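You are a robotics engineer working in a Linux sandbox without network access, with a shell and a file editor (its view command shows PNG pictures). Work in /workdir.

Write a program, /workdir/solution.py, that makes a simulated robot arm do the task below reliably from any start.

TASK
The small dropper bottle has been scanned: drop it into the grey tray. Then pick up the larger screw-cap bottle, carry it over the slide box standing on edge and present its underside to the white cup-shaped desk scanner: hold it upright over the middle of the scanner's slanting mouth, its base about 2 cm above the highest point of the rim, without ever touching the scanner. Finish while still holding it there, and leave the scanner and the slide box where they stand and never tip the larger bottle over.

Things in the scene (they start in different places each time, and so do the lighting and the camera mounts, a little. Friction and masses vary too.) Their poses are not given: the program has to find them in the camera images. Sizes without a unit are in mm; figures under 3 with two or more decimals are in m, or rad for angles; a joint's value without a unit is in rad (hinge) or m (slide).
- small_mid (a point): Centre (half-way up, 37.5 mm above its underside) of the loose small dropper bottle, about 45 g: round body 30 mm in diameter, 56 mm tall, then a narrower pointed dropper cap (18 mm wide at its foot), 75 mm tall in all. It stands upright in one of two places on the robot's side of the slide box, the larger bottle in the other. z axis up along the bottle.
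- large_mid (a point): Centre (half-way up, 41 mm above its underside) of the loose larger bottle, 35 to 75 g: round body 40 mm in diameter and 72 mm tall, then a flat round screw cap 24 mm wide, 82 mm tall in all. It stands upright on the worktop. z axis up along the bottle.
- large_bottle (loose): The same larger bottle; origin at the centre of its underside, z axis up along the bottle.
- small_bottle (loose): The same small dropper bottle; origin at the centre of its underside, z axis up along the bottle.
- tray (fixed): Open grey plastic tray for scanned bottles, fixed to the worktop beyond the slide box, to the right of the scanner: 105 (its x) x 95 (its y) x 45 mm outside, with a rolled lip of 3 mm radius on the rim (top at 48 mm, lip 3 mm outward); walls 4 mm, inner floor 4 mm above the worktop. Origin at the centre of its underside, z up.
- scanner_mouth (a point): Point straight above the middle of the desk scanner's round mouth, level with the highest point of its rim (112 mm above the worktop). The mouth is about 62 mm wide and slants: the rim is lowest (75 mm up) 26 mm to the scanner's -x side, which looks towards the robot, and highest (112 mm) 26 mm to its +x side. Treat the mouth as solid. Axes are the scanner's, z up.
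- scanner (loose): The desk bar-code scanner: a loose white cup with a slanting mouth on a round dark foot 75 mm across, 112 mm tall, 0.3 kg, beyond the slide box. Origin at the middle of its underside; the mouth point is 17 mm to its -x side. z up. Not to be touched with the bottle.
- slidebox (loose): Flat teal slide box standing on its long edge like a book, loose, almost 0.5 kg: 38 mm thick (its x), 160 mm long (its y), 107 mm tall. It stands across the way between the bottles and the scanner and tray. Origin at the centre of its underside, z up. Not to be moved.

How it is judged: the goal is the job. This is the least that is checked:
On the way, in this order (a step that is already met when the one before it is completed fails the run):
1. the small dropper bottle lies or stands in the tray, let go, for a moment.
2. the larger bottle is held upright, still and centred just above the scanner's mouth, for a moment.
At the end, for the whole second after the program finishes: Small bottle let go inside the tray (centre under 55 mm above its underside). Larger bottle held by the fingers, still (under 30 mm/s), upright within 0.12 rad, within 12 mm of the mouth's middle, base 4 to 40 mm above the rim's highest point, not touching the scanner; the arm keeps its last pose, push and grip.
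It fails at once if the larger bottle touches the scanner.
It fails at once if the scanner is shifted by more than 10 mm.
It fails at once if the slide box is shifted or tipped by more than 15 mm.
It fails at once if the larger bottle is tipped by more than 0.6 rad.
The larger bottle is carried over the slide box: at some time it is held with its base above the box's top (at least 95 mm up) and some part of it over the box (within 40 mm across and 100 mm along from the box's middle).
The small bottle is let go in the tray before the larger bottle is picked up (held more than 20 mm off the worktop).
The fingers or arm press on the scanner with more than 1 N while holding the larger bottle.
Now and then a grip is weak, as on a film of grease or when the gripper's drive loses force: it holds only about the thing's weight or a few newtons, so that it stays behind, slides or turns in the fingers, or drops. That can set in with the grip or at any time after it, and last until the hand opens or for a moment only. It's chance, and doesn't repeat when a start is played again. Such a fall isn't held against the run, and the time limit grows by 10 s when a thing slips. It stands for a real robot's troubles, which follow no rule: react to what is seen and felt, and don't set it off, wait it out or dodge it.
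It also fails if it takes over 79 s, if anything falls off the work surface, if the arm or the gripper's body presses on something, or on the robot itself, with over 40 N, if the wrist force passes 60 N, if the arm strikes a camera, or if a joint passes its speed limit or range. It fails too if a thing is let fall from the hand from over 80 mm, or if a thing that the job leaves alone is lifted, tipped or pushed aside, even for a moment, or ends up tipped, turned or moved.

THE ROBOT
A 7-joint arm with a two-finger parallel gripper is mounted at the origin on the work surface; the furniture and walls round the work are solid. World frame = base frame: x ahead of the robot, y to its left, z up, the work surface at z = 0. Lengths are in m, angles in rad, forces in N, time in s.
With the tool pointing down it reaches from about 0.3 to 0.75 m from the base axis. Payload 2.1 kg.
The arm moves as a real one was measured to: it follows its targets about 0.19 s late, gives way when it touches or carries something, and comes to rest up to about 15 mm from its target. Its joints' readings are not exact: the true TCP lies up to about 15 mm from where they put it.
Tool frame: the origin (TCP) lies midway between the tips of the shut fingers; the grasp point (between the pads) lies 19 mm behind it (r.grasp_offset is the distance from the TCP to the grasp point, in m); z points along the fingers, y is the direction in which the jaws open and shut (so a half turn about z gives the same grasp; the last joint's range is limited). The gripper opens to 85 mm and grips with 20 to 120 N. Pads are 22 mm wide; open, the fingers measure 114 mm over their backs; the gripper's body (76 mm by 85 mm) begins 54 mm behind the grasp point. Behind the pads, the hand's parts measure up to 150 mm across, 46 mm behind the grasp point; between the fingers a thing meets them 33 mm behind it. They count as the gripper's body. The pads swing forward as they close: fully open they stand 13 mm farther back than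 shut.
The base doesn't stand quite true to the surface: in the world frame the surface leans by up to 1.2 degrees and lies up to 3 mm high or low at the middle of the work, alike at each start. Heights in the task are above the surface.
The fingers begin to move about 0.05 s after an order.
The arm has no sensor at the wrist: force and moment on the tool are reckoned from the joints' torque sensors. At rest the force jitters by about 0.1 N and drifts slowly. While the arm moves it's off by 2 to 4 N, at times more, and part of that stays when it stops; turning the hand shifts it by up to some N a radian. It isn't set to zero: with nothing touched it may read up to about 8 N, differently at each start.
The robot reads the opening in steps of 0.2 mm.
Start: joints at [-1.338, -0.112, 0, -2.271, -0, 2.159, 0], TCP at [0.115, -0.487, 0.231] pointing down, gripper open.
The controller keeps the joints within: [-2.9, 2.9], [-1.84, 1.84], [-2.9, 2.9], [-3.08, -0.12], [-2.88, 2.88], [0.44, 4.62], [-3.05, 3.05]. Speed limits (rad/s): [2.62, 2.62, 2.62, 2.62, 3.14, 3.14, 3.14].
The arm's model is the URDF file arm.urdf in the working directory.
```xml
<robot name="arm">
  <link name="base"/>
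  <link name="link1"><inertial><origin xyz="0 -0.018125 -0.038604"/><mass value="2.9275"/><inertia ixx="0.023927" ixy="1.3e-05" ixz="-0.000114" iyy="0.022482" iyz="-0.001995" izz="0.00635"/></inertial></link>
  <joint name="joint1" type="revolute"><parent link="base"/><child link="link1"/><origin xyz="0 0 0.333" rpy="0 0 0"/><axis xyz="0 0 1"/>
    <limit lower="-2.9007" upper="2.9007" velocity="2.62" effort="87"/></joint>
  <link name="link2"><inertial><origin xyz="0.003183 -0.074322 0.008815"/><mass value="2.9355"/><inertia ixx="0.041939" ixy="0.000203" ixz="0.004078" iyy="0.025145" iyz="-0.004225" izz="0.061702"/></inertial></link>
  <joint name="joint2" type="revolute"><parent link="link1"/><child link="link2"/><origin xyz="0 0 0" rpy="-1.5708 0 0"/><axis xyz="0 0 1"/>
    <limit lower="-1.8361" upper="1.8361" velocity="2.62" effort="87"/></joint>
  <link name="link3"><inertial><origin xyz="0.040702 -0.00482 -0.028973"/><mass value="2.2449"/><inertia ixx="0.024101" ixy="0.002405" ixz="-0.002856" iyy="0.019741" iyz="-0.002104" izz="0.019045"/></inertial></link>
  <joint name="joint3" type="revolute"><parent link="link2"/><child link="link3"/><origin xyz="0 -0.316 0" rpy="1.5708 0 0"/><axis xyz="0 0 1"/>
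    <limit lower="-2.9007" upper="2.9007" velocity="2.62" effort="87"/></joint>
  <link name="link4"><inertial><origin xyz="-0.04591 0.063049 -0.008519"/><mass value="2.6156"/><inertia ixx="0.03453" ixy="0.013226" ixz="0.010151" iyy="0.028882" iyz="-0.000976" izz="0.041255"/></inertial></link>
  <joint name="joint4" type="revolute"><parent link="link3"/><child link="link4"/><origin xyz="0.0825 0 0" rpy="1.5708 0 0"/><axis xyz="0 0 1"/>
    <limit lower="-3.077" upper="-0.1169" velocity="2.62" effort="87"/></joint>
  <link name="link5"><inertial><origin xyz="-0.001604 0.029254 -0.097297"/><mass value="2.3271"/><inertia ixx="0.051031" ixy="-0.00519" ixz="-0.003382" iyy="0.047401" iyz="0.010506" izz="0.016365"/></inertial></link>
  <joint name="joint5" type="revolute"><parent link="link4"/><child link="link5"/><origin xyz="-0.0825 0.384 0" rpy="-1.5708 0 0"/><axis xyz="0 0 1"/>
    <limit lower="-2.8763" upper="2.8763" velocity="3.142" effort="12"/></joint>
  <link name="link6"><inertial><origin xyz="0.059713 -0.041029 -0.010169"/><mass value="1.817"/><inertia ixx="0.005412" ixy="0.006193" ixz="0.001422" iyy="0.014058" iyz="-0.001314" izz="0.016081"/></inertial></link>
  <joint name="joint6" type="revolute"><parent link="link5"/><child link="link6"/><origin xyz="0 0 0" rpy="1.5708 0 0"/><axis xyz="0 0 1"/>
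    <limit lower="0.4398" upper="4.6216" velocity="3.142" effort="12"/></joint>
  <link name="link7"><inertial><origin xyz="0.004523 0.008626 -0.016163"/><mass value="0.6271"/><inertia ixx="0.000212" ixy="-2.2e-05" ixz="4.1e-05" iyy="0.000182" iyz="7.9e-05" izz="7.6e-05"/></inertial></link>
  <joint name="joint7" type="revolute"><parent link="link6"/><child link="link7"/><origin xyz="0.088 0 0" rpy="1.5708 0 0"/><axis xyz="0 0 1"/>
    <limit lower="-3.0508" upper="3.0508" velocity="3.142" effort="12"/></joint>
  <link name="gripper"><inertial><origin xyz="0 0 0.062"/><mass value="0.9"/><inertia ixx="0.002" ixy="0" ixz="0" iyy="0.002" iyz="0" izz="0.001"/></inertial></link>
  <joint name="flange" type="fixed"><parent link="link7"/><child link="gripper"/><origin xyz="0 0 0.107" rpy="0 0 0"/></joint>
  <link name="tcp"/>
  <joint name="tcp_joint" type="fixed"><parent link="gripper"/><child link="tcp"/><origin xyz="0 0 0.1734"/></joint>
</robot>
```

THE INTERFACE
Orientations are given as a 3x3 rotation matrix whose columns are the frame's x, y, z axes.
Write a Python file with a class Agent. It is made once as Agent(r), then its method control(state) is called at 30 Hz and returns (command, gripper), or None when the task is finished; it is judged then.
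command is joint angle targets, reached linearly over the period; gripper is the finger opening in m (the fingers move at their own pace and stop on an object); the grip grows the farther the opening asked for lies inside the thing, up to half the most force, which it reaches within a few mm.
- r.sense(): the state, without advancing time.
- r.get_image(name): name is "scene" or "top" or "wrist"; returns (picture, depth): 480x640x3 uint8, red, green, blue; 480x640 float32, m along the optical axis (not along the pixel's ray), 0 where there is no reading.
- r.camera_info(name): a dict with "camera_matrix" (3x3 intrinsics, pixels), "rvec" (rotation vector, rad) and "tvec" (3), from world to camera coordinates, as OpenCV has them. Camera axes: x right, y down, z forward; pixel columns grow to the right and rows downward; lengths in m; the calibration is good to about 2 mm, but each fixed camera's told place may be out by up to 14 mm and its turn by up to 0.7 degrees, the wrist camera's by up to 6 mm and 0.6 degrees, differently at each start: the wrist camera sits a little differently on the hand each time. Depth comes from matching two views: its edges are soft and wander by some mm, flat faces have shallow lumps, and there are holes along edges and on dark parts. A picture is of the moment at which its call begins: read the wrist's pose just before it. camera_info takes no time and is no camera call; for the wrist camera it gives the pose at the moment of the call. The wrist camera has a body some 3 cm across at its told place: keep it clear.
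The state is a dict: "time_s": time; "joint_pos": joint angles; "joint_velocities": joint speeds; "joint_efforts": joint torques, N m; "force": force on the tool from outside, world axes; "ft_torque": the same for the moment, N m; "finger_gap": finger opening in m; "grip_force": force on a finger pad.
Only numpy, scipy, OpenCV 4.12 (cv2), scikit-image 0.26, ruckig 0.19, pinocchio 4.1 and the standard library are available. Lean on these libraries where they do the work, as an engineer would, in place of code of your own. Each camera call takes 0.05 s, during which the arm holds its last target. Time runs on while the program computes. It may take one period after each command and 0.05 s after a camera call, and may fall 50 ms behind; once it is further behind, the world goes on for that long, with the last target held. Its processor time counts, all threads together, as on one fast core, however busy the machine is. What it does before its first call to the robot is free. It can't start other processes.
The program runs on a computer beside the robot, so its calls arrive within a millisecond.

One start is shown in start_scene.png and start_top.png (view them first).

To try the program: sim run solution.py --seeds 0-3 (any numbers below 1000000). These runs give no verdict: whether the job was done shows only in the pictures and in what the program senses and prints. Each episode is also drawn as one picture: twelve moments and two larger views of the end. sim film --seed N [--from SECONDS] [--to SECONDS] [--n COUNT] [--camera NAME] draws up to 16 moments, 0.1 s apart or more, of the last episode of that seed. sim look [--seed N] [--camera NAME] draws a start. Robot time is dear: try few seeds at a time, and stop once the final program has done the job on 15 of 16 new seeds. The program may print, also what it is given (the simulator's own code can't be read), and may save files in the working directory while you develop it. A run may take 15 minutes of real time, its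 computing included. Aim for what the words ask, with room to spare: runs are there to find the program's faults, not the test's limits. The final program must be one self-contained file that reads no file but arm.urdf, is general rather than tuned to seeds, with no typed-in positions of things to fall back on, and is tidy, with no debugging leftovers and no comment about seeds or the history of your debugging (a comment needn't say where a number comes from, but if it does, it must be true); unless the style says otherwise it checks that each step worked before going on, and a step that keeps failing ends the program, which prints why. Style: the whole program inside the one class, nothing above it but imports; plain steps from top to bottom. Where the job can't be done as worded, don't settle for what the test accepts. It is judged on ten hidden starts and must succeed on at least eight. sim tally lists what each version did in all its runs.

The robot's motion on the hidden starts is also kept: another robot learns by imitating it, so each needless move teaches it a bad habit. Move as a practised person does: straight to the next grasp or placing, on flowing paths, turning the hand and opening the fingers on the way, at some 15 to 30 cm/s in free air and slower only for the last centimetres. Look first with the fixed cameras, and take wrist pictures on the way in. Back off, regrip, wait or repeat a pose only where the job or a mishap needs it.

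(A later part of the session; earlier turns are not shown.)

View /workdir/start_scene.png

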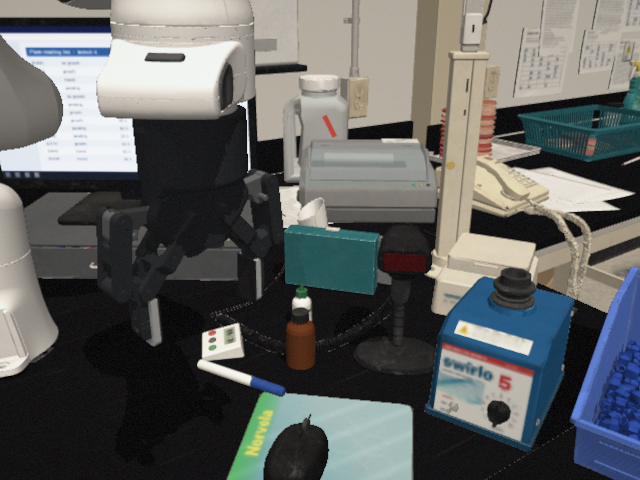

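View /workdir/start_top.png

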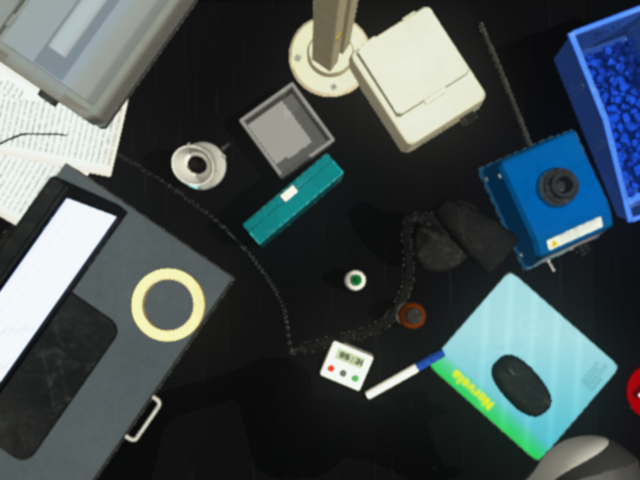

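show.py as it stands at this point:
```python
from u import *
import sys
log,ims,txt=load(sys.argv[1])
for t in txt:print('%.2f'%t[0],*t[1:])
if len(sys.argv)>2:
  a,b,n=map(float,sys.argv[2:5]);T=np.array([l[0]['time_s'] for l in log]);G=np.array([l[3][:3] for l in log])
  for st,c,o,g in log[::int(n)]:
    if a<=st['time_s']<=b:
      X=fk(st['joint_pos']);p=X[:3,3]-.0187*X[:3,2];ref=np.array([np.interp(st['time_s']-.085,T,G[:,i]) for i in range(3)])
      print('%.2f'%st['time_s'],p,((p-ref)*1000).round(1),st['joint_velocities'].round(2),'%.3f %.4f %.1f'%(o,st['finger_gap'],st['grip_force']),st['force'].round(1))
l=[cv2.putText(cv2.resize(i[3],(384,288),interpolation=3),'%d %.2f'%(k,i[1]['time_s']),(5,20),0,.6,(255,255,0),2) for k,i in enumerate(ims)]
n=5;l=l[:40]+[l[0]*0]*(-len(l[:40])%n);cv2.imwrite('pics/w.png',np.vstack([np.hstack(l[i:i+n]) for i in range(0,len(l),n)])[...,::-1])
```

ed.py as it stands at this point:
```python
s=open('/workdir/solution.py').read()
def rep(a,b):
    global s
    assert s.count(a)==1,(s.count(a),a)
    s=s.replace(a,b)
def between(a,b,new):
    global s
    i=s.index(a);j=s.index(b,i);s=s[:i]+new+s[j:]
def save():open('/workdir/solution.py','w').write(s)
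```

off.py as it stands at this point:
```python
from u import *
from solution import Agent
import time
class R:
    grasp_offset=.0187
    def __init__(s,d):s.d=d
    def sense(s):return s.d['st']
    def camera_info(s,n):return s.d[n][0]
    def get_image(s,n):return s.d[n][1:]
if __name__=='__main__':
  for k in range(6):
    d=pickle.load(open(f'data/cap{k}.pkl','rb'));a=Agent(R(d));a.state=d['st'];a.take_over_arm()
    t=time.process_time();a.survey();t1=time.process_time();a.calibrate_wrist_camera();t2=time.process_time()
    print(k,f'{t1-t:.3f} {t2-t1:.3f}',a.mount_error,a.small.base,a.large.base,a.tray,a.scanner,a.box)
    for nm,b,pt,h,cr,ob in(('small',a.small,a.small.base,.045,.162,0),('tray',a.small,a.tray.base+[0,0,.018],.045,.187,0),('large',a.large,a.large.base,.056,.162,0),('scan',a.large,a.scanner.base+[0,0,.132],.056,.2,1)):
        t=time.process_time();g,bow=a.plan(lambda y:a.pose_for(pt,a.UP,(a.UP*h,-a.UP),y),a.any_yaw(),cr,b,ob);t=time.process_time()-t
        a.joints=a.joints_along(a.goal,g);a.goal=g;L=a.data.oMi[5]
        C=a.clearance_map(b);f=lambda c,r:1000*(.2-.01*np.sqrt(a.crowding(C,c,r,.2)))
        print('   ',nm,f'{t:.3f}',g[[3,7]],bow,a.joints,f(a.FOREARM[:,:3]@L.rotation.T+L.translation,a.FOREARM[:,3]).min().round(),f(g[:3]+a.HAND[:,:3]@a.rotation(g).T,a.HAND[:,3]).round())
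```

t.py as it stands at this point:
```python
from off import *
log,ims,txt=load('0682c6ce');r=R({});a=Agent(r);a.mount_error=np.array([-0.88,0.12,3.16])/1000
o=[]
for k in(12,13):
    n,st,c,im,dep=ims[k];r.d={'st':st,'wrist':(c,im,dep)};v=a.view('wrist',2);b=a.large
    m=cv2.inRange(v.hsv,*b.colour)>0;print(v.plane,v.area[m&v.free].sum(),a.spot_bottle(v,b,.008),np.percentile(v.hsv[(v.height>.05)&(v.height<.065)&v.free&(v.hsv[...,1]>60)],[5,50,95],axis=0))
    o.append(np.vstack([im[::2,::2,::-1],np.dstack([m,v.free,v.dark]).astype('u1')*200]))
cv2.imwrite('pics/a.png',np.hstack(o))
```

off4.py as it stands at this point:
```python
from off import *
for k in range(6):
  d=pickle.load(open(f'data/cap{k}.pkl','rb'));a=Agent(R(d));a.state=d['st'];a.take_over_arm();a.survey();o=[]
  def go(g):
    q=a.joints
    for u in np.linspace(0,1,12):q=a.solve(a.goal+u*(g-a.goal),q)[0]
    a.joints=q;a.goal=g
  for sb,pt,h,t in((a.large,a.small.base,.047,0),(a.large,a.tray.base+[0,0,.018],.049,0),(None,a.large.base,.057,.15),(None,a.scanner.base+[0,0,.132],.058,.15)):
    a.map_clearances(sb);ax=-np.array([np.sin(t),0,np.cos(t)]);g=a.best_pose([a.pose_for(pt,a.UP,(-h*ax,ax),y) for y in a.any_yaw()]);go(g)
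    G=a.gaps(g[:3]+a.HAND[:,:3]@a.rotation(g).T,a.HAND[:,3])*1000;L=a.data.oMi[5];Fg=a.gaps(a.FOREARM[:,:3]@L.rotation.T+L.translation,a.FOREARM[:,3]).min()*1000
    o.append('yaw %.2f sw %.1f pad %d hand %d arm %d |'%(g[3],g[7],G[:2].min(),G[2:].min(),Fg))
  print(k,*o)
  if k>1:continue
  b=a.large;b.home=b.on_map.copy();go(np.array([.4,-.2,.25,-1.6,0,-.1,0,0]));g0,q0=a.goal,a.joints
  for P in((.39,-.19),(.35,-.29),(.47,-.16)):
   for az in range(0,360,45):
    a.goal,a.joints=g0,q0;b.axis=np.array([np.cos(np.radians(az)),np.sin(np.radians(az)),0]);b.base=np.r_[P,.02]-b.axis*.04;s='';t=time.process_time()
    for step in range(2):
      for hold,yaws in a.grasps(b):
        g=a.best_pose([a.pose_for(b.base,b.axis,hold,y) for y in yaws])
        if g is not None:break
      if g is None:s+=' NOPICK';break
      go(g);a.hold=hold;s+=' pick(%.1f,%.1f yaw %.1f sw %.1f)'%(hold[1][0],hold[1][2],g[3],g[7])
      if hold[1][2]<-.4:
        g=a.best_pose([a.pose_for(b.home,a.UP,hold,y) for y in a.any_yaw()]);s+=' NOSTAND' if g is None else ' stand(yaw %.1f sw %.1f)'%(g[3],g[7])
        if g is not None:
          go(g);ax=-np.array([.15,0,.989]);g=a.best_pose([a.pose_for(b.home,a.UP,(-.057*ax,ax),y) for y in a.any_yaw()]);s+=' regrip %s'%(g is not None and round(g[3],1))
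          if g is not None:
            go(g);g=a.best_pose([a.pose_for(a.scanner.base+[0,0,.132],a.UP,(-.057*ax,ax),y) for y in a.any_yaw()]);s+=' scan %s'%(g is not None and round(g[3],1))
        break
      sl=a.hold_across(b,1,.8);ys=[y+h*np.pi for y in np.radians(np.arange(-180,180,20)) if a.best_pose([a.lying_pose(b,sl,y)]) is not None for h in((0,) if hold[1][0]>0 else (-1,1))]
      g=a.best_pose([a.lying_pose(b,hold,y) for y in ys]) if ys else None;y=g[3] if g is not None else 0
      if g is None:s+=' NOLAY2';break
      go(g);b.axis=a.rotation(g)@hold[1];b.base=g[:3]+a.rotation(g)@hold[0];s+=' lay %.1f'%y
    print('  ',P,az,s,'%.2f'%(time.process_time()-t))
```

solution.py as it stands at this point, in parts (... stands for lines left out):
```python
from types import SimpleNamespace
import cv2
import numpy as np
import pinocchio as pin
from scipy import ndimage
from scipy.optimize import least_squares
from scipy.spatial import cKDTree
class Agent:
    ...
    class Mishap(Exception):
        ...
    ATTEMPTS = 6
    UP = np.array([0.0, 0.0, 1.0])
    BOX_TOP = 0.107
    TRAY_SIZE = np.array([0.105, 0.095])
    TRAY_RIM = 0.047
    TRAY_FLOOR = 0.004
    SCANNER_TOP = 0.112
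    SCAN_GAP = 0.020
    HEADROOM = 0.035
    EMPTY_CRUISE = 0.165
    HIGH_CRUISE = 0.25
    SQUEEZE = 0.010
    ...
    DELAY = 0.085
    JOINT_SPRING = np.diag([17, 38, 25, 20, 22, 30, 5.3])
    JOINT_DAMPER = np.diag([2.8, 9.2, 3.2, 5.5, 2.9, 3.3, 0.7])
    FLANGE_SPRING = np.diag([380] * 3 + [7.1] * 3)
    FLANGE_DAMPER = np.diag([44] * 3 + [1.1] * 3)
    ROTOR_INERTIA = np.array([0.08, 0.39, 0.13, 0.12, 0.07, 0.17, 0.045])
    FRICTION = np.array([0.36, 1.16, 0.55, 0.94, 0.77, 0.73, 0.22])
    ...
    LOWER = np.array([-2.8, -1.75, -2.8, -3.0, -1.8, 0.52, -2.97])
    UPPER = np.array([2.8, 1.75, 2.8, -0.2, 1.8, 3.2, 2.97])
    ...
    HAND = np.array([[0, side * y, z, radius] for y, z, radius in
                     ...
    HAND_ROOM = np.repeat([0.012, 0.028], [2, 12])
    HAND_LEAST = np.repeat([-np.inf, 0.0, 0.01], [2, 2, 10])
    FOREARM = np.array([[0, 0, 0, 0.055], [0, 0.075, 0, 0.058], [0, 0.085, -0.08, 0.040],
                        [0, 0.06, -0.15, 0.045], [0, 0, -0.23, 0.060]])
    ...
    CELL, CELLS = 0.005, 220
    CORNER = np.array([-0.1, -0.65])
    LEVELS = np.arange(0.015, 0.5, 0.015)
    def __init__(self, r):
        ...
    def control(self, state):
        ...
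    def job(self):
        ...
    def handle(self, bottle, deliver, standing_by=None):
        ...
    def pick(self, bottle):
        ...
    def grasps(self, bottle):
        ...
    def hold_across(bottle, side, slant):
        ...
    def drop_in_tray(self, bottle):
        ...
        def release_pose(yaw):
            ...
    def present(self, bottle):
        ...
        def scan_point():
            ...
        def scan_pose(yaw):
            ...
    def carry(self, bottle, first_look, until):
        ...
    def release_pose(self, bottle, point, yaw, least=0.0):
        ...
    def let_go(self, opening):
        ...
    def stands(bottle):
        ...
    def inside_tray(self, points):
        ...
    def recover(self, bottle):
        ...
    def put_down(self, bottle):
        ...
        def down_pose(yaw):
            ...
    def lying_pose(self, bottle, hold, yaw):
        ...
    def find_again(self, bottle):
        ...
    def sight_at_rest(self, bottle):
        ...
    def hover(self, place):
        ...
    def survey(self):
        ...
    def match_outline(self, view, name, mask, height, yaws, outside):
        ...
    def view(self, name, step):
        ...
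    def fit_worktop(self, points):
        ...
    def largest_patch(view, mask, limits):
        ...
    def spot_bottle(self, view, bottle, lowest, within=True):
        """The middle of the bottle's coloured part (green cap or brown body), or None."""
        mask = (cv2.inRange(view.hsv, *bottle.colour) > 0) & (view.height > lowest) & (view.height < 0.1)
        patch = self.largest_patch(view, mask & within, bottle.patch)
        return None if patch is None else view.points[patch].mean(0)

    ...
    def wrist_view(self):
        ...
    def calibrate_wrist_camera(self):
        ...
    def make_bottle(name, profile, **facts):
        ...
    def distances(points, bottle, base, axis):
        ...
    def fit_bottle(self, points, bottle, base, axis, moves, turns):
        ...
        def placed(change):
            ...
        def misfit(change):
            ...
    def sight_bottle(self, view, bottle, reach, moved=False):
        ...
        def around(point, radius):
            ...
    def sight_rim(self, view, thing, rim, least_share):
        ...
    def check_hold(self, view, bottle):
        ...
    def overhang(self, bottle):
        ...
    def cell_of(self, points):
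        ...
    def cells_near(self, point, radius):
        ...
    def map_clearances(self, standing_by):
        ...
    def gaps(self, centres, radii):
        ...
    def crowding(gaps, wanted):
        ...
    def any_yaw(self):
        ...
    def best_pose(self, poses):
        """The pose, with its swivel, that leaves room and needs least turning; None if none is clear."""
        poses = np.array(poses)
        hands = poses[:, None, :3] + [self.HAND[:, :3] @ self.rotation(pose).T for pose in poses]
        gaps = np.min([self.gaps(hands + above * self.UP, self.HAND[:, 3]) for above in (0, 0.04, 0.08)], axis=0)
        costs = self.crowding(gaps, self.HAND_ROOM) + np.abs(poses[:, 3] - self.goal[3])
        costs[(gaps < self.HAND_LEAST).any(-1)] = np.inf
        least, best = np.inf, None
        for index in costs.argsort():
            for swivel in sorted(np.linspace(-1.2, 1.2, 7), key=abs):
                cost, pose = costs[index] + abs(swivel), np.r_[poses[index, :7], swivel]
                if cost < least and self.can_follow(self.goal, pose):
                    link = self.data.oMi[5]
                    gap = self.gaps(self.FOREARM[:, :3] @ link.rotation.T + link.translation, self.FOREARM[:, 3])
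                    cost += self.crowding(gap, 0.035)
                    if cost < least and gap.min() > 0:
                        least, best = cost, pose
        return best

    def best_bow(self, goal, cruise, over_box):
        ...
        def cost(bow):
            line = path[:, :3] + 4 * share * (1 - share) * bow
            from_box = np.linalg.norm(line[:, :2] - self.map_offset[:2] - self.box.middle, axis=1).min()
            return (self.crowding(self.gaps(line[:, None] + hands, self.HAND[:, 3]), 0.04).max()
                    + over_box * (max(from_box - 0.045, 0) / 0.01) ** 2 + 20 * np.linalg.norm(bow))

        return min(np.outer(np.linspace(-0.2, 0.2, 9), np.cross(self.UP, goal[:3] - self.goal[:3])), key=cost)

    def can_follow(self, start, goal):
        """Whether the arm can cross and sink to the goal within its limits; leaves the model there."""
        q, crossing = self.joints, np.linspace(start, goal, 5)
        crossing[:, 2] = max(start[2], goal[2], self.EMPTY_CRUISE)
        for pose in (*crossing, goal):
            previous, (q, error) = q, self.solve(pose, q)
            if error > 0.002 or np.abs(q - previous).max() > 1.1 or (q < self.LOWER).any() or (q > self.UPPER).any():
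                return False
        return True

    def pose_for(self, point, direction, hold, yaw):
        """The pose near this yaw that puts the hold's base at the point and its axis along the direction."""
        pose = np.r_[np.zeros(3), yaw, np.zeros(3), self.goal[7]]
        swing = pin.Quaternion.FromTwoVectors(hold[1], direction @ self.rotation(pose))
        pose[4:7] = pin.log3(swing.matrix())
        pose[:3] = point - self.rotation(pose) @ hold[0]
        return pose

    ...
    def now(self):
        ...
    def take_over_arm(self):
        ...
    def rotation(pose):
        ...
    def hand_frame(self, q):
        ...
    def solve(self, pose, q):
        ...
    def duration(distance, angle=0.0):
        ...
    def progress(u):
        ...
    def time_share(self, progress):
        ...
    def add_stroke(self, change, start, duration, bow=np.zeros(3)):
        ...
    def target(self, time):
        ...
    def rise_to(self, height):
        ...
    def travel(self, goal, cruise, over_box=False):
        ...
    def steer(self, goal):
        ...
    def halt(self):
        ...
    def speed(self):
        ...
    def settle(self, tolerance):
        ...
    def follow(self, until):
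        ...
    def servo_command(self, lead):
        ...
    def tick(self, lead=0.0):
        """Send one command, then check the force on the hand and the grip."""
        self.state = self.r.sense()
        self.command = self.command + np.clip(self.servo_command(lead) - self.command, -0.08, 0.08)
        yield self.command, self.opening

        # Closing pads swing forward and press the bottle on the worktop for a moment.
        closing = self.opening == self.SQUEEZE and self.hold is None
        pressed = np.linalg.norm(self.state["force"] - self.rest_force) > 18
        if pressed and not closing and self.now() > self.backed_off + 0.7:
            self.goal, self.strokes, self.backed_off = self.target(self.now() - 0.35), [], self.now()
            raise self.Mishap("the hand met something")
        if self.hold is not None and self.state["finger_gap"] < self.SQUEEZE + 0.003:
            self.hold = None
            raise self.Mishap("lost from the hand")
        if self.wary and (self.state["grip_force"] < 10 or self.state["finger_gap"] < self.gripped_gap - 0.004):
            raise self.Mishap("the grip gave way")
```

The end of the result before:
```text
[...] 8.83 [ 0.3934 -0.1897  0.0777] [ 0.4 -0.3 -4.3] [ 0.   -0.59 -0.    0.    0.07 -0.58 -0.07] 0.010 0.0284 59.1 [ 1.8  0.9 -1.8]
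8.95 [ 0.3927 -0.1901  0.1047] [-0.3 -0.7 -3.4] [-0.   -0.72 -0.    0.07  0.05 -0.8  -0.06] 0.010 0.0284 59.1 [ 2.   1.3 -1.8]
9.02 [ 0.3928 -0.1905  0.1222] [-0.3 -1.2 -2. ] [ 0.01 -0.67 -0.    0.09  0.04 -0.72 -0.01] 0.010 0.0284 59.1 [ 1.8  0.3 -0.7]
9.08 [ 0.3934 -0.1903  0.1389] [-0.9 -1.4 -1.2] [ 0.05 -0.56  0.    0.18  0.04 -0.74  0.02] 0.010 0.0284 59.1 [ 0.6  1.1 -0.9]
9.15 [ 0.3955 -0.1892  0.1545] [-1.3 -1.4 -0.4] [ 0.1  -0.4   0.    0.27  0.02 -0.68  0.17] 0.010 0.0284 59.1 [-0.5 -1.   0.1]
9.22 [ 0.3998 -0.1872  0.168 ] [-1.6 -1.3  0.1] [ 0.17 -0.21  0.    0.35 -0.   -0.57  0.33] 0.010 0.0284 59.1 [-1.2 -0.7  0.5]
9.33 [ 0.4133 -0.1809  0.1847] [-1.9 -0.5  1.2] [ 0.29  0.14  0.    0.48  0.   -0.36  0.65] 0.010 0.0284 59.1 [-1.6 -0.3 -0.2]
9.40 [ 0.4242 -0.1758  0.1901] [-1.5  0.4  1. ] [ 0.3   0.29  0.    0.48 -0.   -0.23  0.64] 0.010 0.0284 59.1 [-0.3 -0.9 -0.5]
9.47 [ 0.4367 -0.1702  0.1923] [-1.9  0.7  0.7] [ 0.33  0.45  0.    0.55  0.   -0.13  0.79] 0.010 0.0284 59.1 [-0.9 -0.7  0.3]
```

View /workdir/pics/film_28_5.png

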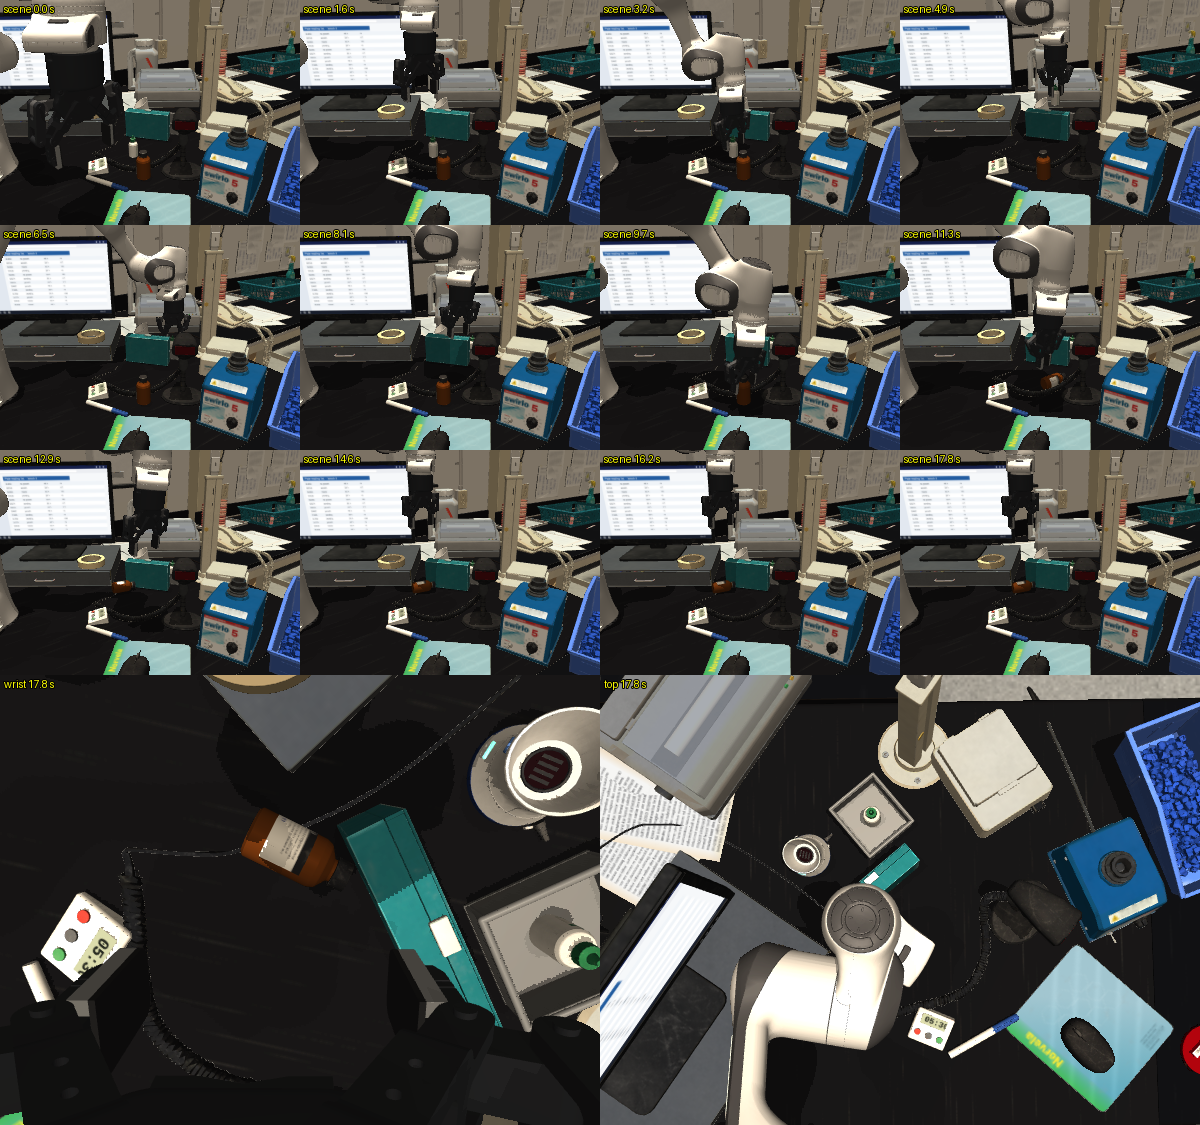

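```bash
cd /workdir; cat > faults.txt <<'E'
{'066018e8':(.04,.7,.3,.05),'066c65eb':(.04,.62,.3,.05)}
E
sim run dev.py --seeds 0-1
```

```text
seed 0: ran (37.13 s, 0.05 s of it while the program computed)
  peaks (forces smoothed over 0.04 s; joint_speed as a share of its limit): {'wrist_N': 8.03, 'joint_speed': 0.72}
  printed:
    10.4 s, larger bottle: the grip gave way
    10.9 s, larger bottle: lost from the hand
    key 066018e8 end 35.7 mount [ 3.519  -1.8687 -3.4761] ('base off mouth', array([-0.5718, -0.1952, 19.8243]), 'tilt', 0.003, 'q', array([-1.04,  0.54,  1.2 , -1.98, -0.47,  2.1 ,  1.44]))
seed 1: stopped at 26.77 s: the arm or the gripper's body pressed on something with over 40 N (arm wrist1 on monitor_c0) (26.77 s)
  peaks (forces smoothed over 0.04 s; joint_speed as a share of its limit): {'wrist_N': 50.9, 'joint_speed': 0.89}
  printed:
    10.2 s, larger bottle: the grip gave way
    10.7 s, larger bottle: lost from the hand
seed 0 drawn, picture: /workdir/pics/film_30_0.png
seed 1 drawn, picture: /workdir/pics/film_30_1.png
2 run
```

View /workdir/pics/film_30_1.png

```bash
cd /workdir; sim film --seed 1 --from 20 --to 26.8 --n 16 --camera top; python show.py 066018e8 | grep -v None | grep plan; python sm.py 066018e8 | head -1
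```

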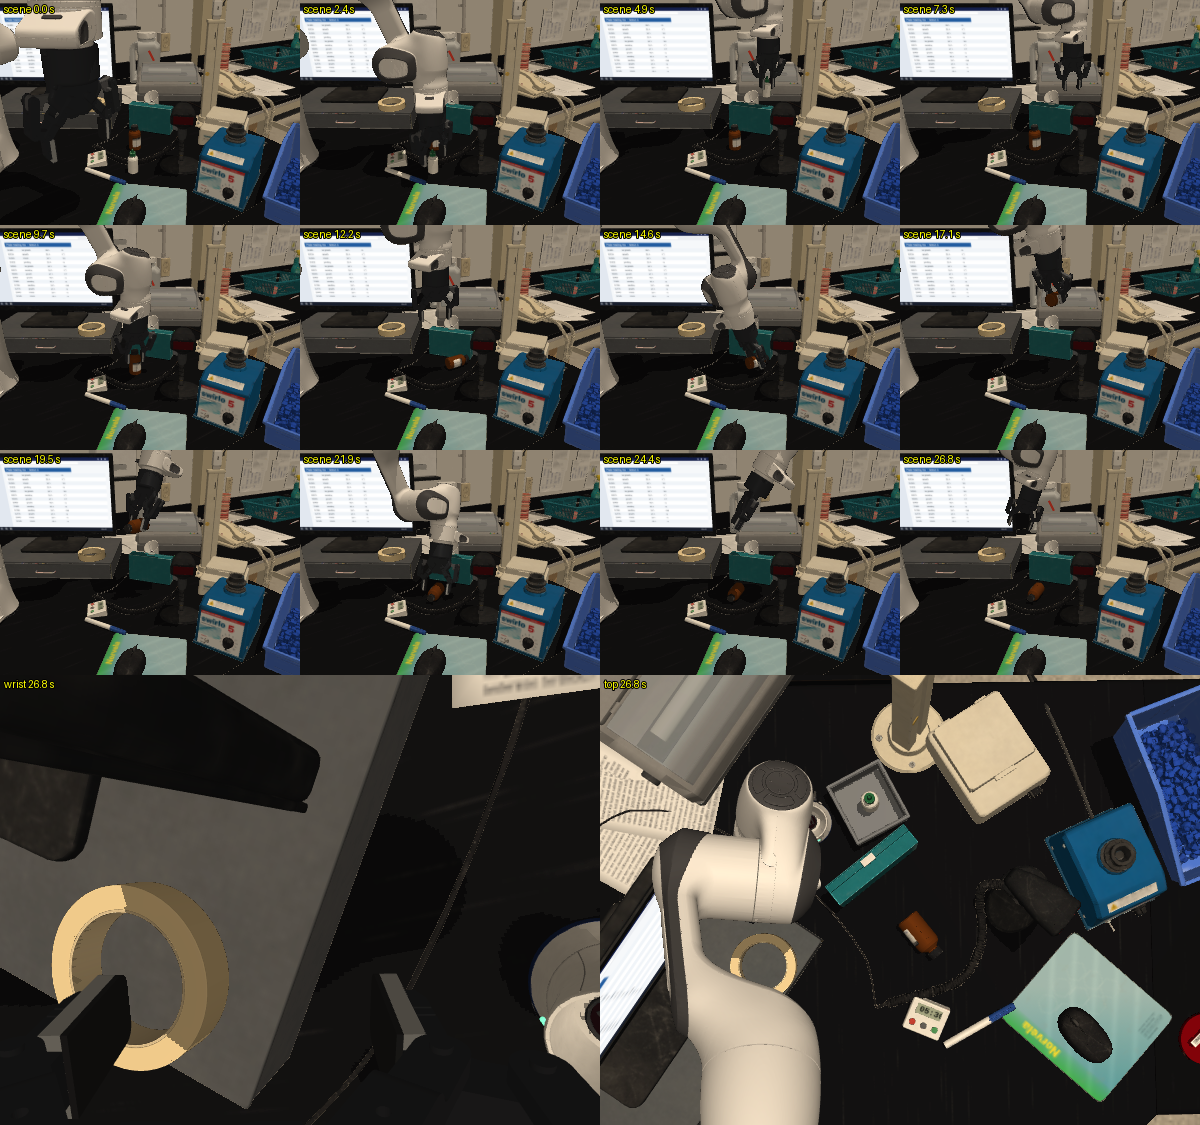

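```text
picture: /workdir/pics/part_0_1.png
0.15 1 plan (array([ 0.3643, -0.2839,  0.047 , -1.3379,  0.    ,  0.    ,  0.    ,  0.    ]), 0) 0.004
3.13 4 plan (array([ 0.6304, -0.0865,  0.0691, -1.5997,  0.0153,  0.034 , -0.    ,  0.    ]), 0) 0.002
6.93 10 plan (array([ 0.4065, -0.2049,  0.0598, -1.5997,  0.    , -0.15  ,  0.    ,  0.    ]), 0) 0.004
9.58 13 plan (array([ 0.5823,  0.0424,  0.1959, -1.5997,  0.0197, -0.1149, -0.0026,  1.2   ]), 0) 0.029
10.45 15 plan (array([ 0.4038, -0.2078,  0.0655, -1.5997,  0.0197, -0.1192, -0.0027,  0.    ]), 0) 0.001
11.73 18 plan (array([ 0.4983, -0.2092,  0.028 , -0.0646,  0.    ,  0.3669, -0.    ,  0.    ]), 0) 0.0
15.50 22 plan (array([ 0.3962, -0.2103,  0.0282, -2.7925, -0.    , -0.807 , -0.    ,  0.4   ]), 0) 0.0
15.50 22 plan (array([ 0.3977, -0.2128,  0.0283, -2.4435, -0.    , -0.7898, -0.    ,  0.    ]), 0) 0.001
15.50 22 plan (array([ 0.3999, -0.2145,  0.0285, -2.0944,  0.    , -0.7739,  0.    ,  0.    ]), 0) 0.0
15.50 22 plan (array([ 0.4115, -0.2103,  0.0286, -0.3491,  0.    , -0.7631,  0.    ,  0.    ]), 0) 0.0
15.50 22 plan (array([ 0.4121, -0.2075,  0.0285,  0.    ,  0.    , -0.7766,  0.    ,  0.    ]), 0) 0.0
15.50 22 plan (array([ 0.4025, -0.1992,  0.0279,  1.7453,  0.    , -0.847 ,  0.    ,  0.    ]), 0) 0.0
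15.50 22 plan (array([ 0.3963, -0.2072,  0.0292,  0.    , -0.    ,  0.3743, -0.0021,  0.    ]), 0) 0.003
19.95 27 plan (array([ 0.4127, -0.2126,  0.0281, -0.016 , -0.    , -0.7871, -0.    ,  0.    ]), 0) 0.0
23.48 31 plan (array([ 0.3989, -0.209 ,  0.0532,  0.5076, -0.0345,  0.776 , -0.0308,  0.    ]), 0) 0.017
28.58 35 plan (array([ 0.4041, -0.2081,  0.0572,  0.5076, -0.0442, -0.1514,  0.0067,  0.    ]), 0) 0.0
32.07 38 plan (array([ 0.578 ,  0.0421,  0.1955, -1.0632,  0.0076, -0.1059, -0.0014,  1.2   ]), 0) 0.047
066018e8 err 8.1@17.5 dF 15.6@32.9 end 2.9 vmax [0.7 1.  1.1 0.8 2.3 1.  2.1] @18.9 speed 0.32 gapmax 0.08
```

```bash
cd /workdir; cat > e10.py <<'E'
from ed import rep,between,save
rep("""        mask = (cv2.inRange(view.hsv, *bottle.colour) > 0) & (view.height > lowest) & (view.height < 0.1)
""","""        mask = (cv2.inRange(view.hsv, *bottle.colour) > 0) & (view.height > lowest) & (view.height < 0.075)
""")
between("                if cost < least and self.can_follow","        return best",'''                if cost < least:
                    cost += self.arm_cost(pose)
                    if cost < least:
                        least, best = cost, pose
''')
between("    def can_follow(","    def pose_for(",'''    def arm_cost(self, goal):
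        """How crowded the forearm gets while crossing and sinking to the goal; infinite if it cannot."""
        q, crossing, forearm = self.joints, np.linspace(self.goal, goal, 5), []
        crossing[:, 2] = max(self.goal[2], goal[2], self.EMPTY_CRUISE)
        for pose in (*crossing, goal):
            previous, (q, error) = q, self.solve(pose, q)
            if error > 0.002 or np.abs(q - previous).max() > 1.1 or (q < self.LOWER).any() or (q > self.UPPER).any():
                return np.inf
            link = self.data.oMi[5]
            forearm.append(self.FOREARM[:, :3] @ link.rotation.T + link.translation)
        gaps = self.gaps(np.array(forearm[1:]), self.FOREARM[:, 3]).min(0)
        return self.crowding(gaps, 0.035) if gaps.min() > 0 else np.inf

''')
rep("""        pressed = np.linalg.norm(self.state["force"] - self.rest_force) > 18
""","""        self.rest_force += 0.02 * (self.state["force"] - self.rest_force)
        pressed = np.linalg.norm(self.state["force"] - self.rest_force) > 18
""")
save()
E
python e10.py; python show.py 066018e8 31.8 33.6 2 | tail -26 | cut -c1-160; cat > t.py <<'E'
from off import *
import glob
from scipy import ndimage
for f in sorted(glob.glob('data/run_*')):
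    log,ims,txt=load(f[9:17])
    for im in(ims[0],ims[-1]):
        r=R({'st':im[1],'top':im[2:]});a=Agent(r) if 'a' not in dir() else a;a.r=r;v=a.view('top',1);o=[]
        for b in(a.small,a.large):
            m=(cv2.inRange(v.hsv,*b.colour)>0)&(v.height>.035)&(v.height<.075)&v.free;L,n=ndimage.label(ndimage.binary_dilation(m,np.ones((3,3))));o.append(np.sort(np.bincount(L[m],v.area[m],n+2))[::-1][:3]*1e4)
        print(f[9:17],*o,end=' | ')
    print()
E
python t.py; sed -i 's/L=a.data.oMi\[5\];Fg/a.solve(g,a.joints);L=a.data.oMi[5];Fg/' off4.py; python off4.py | grep '^[0-9]'
```

```text
35.73 48 rim True [ 0.5857  0.0434 -0.0011] 5.799586531581287 0.5833333333333334
31.80 [ 0.41   -0.2104  0.0597] [ 0.8 -0.9  0.4] [-0.  0. -0.  0.  0.  0. -0.] 0.010 0.0636 0.0 [-8.1 -5.6 -3.7]
31.87 [ 0.41   -0.2104  0.0597] [ 0.9 -1.   0.4] [-0. -0. -0.  0.  0. -0. -0.] 0.010 0.0538 0.0 [-7.9 -5.3 -3.8]
31.93 [ 0.41   -0.2104  0.0597] [ 0.8 -0.9  0.4] [ 0.   -0.   -0.   -0.    0.01 -0.02  0.  ] 0.010 0.0436 0.8 [-8.3 -3.9 -2.2]
32.00 [ 0.4104 -0.2106  0.0605] [ 1.3 -1.2  1.2] [-0.   -0.03 -0.   -0.01 -0.03  0.02 -0.  ] 0.010 0.0386 60.1 [-7.8 -4.8 -3.8]
32.07 [ 0.4104 -0.2106  0.0606] [ 1.3 -1.1  1.3] [-0.   -0.   -0.   -0.02 -0.    0.    0.  ] 0.010 0.0386 60.1 [-7.6 -4.9 -4.5]
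32.13 [ 0.4098 -0.2103  0.0603] [ 0.7 -0.9  1. ] [-0.    0.    0.   -0.02  0.    0.    0.  ] 0.010 0.0386 60.1 [-7.5 -5.1 -4.1]
32.20 [ 0.4094 -0.2101  0.06  ] [ 0.3 -0.7  0.6] [ 0.   -0.    0.    0.    0.01 -0.01 -0.  ] 0.010 0.0386 60.3 [-7.5 -5.5 -3.3]
32.27 [ 0.4095 -0.2102  0.0603] [ 0.3 -0.7 -0.4] [ 0.   -0.03  0.   -0.    0.   -0.03  0.  ] 0.010 0.0386 60.2 [-7.6 -5.4 -4.6]
32.33 [ 0.4094 -0.2104  0.0623] [ 0.3 -1.  -1.8] [ 0.01 -0.13  0.   -0.    0.02 -0.14 -0.03] 0.010 0.0386 60.2 [-8.  -5.  -5.6]
32.40 [ 0.4093 -0.2106  0.0673] [ 0.2 -1.1 -3.1] [ 0.03 -0.26 -0.   -0.    0.1  -0.26 -0.1 ] 0.010 0.0386 60.2 [-7.5 -4.2 -6.5]
32.47 [ 0.4093 -0.2104  0.0758] [ 0.2 -1.  -3.9] [ 0.04 -0.39  0.   -0.    0.17 -0.39 -0.15] 0.010 0.0386 60.2 [-8.5 -5.  -7.4]
32.53 [ 0.4093 -0.2101  0.0876] [ 0.2 -0.6 -4. ] [ 0.05 -0.51 -0.    0.    0.2  -0.49 -0.19] 0.010 0.0386 60.2 [-7.7 -6.2 -7.4]
32.65 [ 0.4091 -0.2094  0.115 ] [-0.   0.  -2.7] [ 0.05 -0.62  0.    0.1   0.2  -0.72 -0.21] 0.010 0.0386 60.2 [-8.  -7.4 -5. ]
32.72 [ 0.4094 -0.2095  0.1328] [ 0.3 -0.  -1.2] [ 0.04 -0.58 -0.    0.11  0.15 -0.64 -0.16] 0.010 0.0386 60.2 [-8.1 -4.5 -3.8]
32.78 [ 0.4093 -0.2094  0.1501] [ 0.  -0.2 -0.3] [ 0.02 -0.52  0.02  0.16  0.14 -0.68 -0.12] 0.010 0.0386 60.2 [-9.5 -5.8 -3.3]
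32.85 [ 0.4095 -0.2089  0.1664] [-0.3 -0.4  0.3] [-0.   -0.43  0.07  0.2   0.14 -0.65 -0.02] 0.010 0.0386 60.2 [-10.7  -5.3  -4.1]
32.92 [ 0.4104 -0.207   0.1806] [-0.5 -0.2  0.7] [-0.04 -0.32  0.15  0.23  0.17 -0.58  0.07] 0.010 0.0386 60.2 [-10.4  -6.   -3.5]
33.03 [ 0.414  -0.2008  0.1991] [-0.7  0.4  1.2] [-0.18 -0.11  0.35  0.25  0.19 -0.44  0.46] 0.010 0.0386 60.2 [-9.4 -5.  -3.6]
33.10 [ 0.4173 -0.196   0.2054] [-0.4  0.6  0.5] [-0.17 -0.    0.36  0.22  0.16 -0.3   0.5 ] 0.010 0.0386 60.2 [-9.  -4.6 -2.6]
33.17 [ 0.4211 -0.1899  0.2088] [-0.8  0.6  0.2] [-0.27  0.07  0.48  0.2   0.19 -0.24  0.71] 0.010 0.0386 60.2 [-8.1 -4.6 -3.8]
33.23 [ 0.4257 -0.1825  0.2099] [-1.2  0.5 -0.2] [-0.33  0.14  0.58  0.21  0.21 -0.18  0.87] 0.010 0.0386 60.2 [-8.5 -5.5 -3.9]
33.30 [ 0.4312 -0.1738  0.2097] [-1.5  0.4 -0.5] [-0.39  0.18  0.67  0.24  0.23 -0.17  1.02] 0.010 0.0386 60.2 [-7.1 -4.  -4.5]
33.42 [ 0.4435 -0.1558  0.2095] [-1.5  0.2 -0.7] [-0.49  0.22  0.82  0.3   0.25 -0.18  1.27] 0.010 0.0386 60.2 [-8.1 -3.9 -4.3]
33.48 [ 0.452  -0.1436  0.2098] [-1.   0.5 -0.4] [-0.5   0.24  0.86  0.33  0.19 -0.16  1.19] 0.010 0.0386 60.2 [-8.5 -1.2 -5.1]
33.55 [ 0.4606 -0.1314  0.2102] [-0.9  0.  -0.1] [-0.54  0.25  0.9   0.33  0.22 -0.15  1.44] 0.010 0.0386 60.2 [-8.3 -2.2 -6.5]
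063461e9 [1.8926 0.     0.    ] [6.9263 0.     0.    ] | 063461e9 [1.8606 0.1345 0.    ] [0. 0.] | 
066018e8 [1.8278 0.     0.    ] [5.9946 0.     0.    ] | 066018e8 [1.7791 0.     0.    ] [0. 0.] | 
066c65eb [1.7381 0.0446 0.0223] [7.4897 0.     0.    ] | 066c65eb [0. 0.] [0. 0.] | 
0682c6ce [1.8695 0.     0.    ] [7.1947 0.     0.    ] | 0682c6ce [1.8838 0.0426 0.    ] [0. 0.] | 
06b67c69 [1.7968 0.0895 0.    ] [7.6556 0.     0.    ] | 06b67c69 [1.7836 0.     0.    ] [0. 0.] | 
0753d103 [1.747  0.0672 0.0446] [6.5807 0.     0.    ] | 0753d103 [1.7288 0.1162 0.    ] [3.5438 1.2488 0.    ] | 
08cacefa [1.8211 0.2464 0.    ] [5.7079 0.     0.    ] | 08cacefa [1.8416 0.     0.    ] [0. 0.] | 
0 yaw -1.34 sw 0.0 pad 17 hand 35 arm 147 | yaw -1.86 sw 0.0 pad 21 hand 29 arm 85 | yaw -1.86 sw 0.0 pad 28 hand 53 arm 184 | yaw -1.86 sw 1.2 pad 71 hand 80 arm 48 |
1 yaw -1.34 sw 0.0 pad 34 hand 51 arm 173 | yaw -1.86 sw 0.0 pad 25 hand 25 arm 93 | yaw -2.91 sw 0.0 pad 13 hand 23 arm 150 | yaw -2.65 sw 1.2 pad 71 hand 73 arm 37 |
2 yaw -1.34 sw 0.0 pad 17 hand 33 arm 147 | yaw -1.86 sw 0.0 pad 24 hand 31 arm 85 | yaw -1.86 sw 0.0 pad 33 hand 54 arm 166 | yaw -1.86 sw 1.2 pad 71 hand 76 arm 41 |
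3 yaw -1.34 sw 0.0 pad 18 hand 43 arm 172 | yaw -1.86 sw 0.0 pad 20 hand 27 arm 86 | yaw -1.86 sw 0.0 pad 35 hand 59 arm 188 | yaw -1.86 sw 0.0 pad 71 hand 96 arm 32 |
4 yaw -1.34 sw 0.0 pad 21 hand 44 arm 177 | yaw -1.60 sw 0.0 pad 17 hand 26 arm 87 | yaw -1.34 sw 0.0 pad 28 hand 22 arm 133 | yaw -1.34 sw 0.8 pad 71 hand 65 arm 32 |
5 yaw -1.34 sw 0.0 pad 17 hand 43 arm 160 | yaw -1.86 sw 0.0 pad 20 hand 25 arm 97 | yaw -1.86 sw 0.0 pad 37 hand 56 arm 174 | yaw -1.86 sw 1.2 pad 71 hand 74 arm 29 |
```

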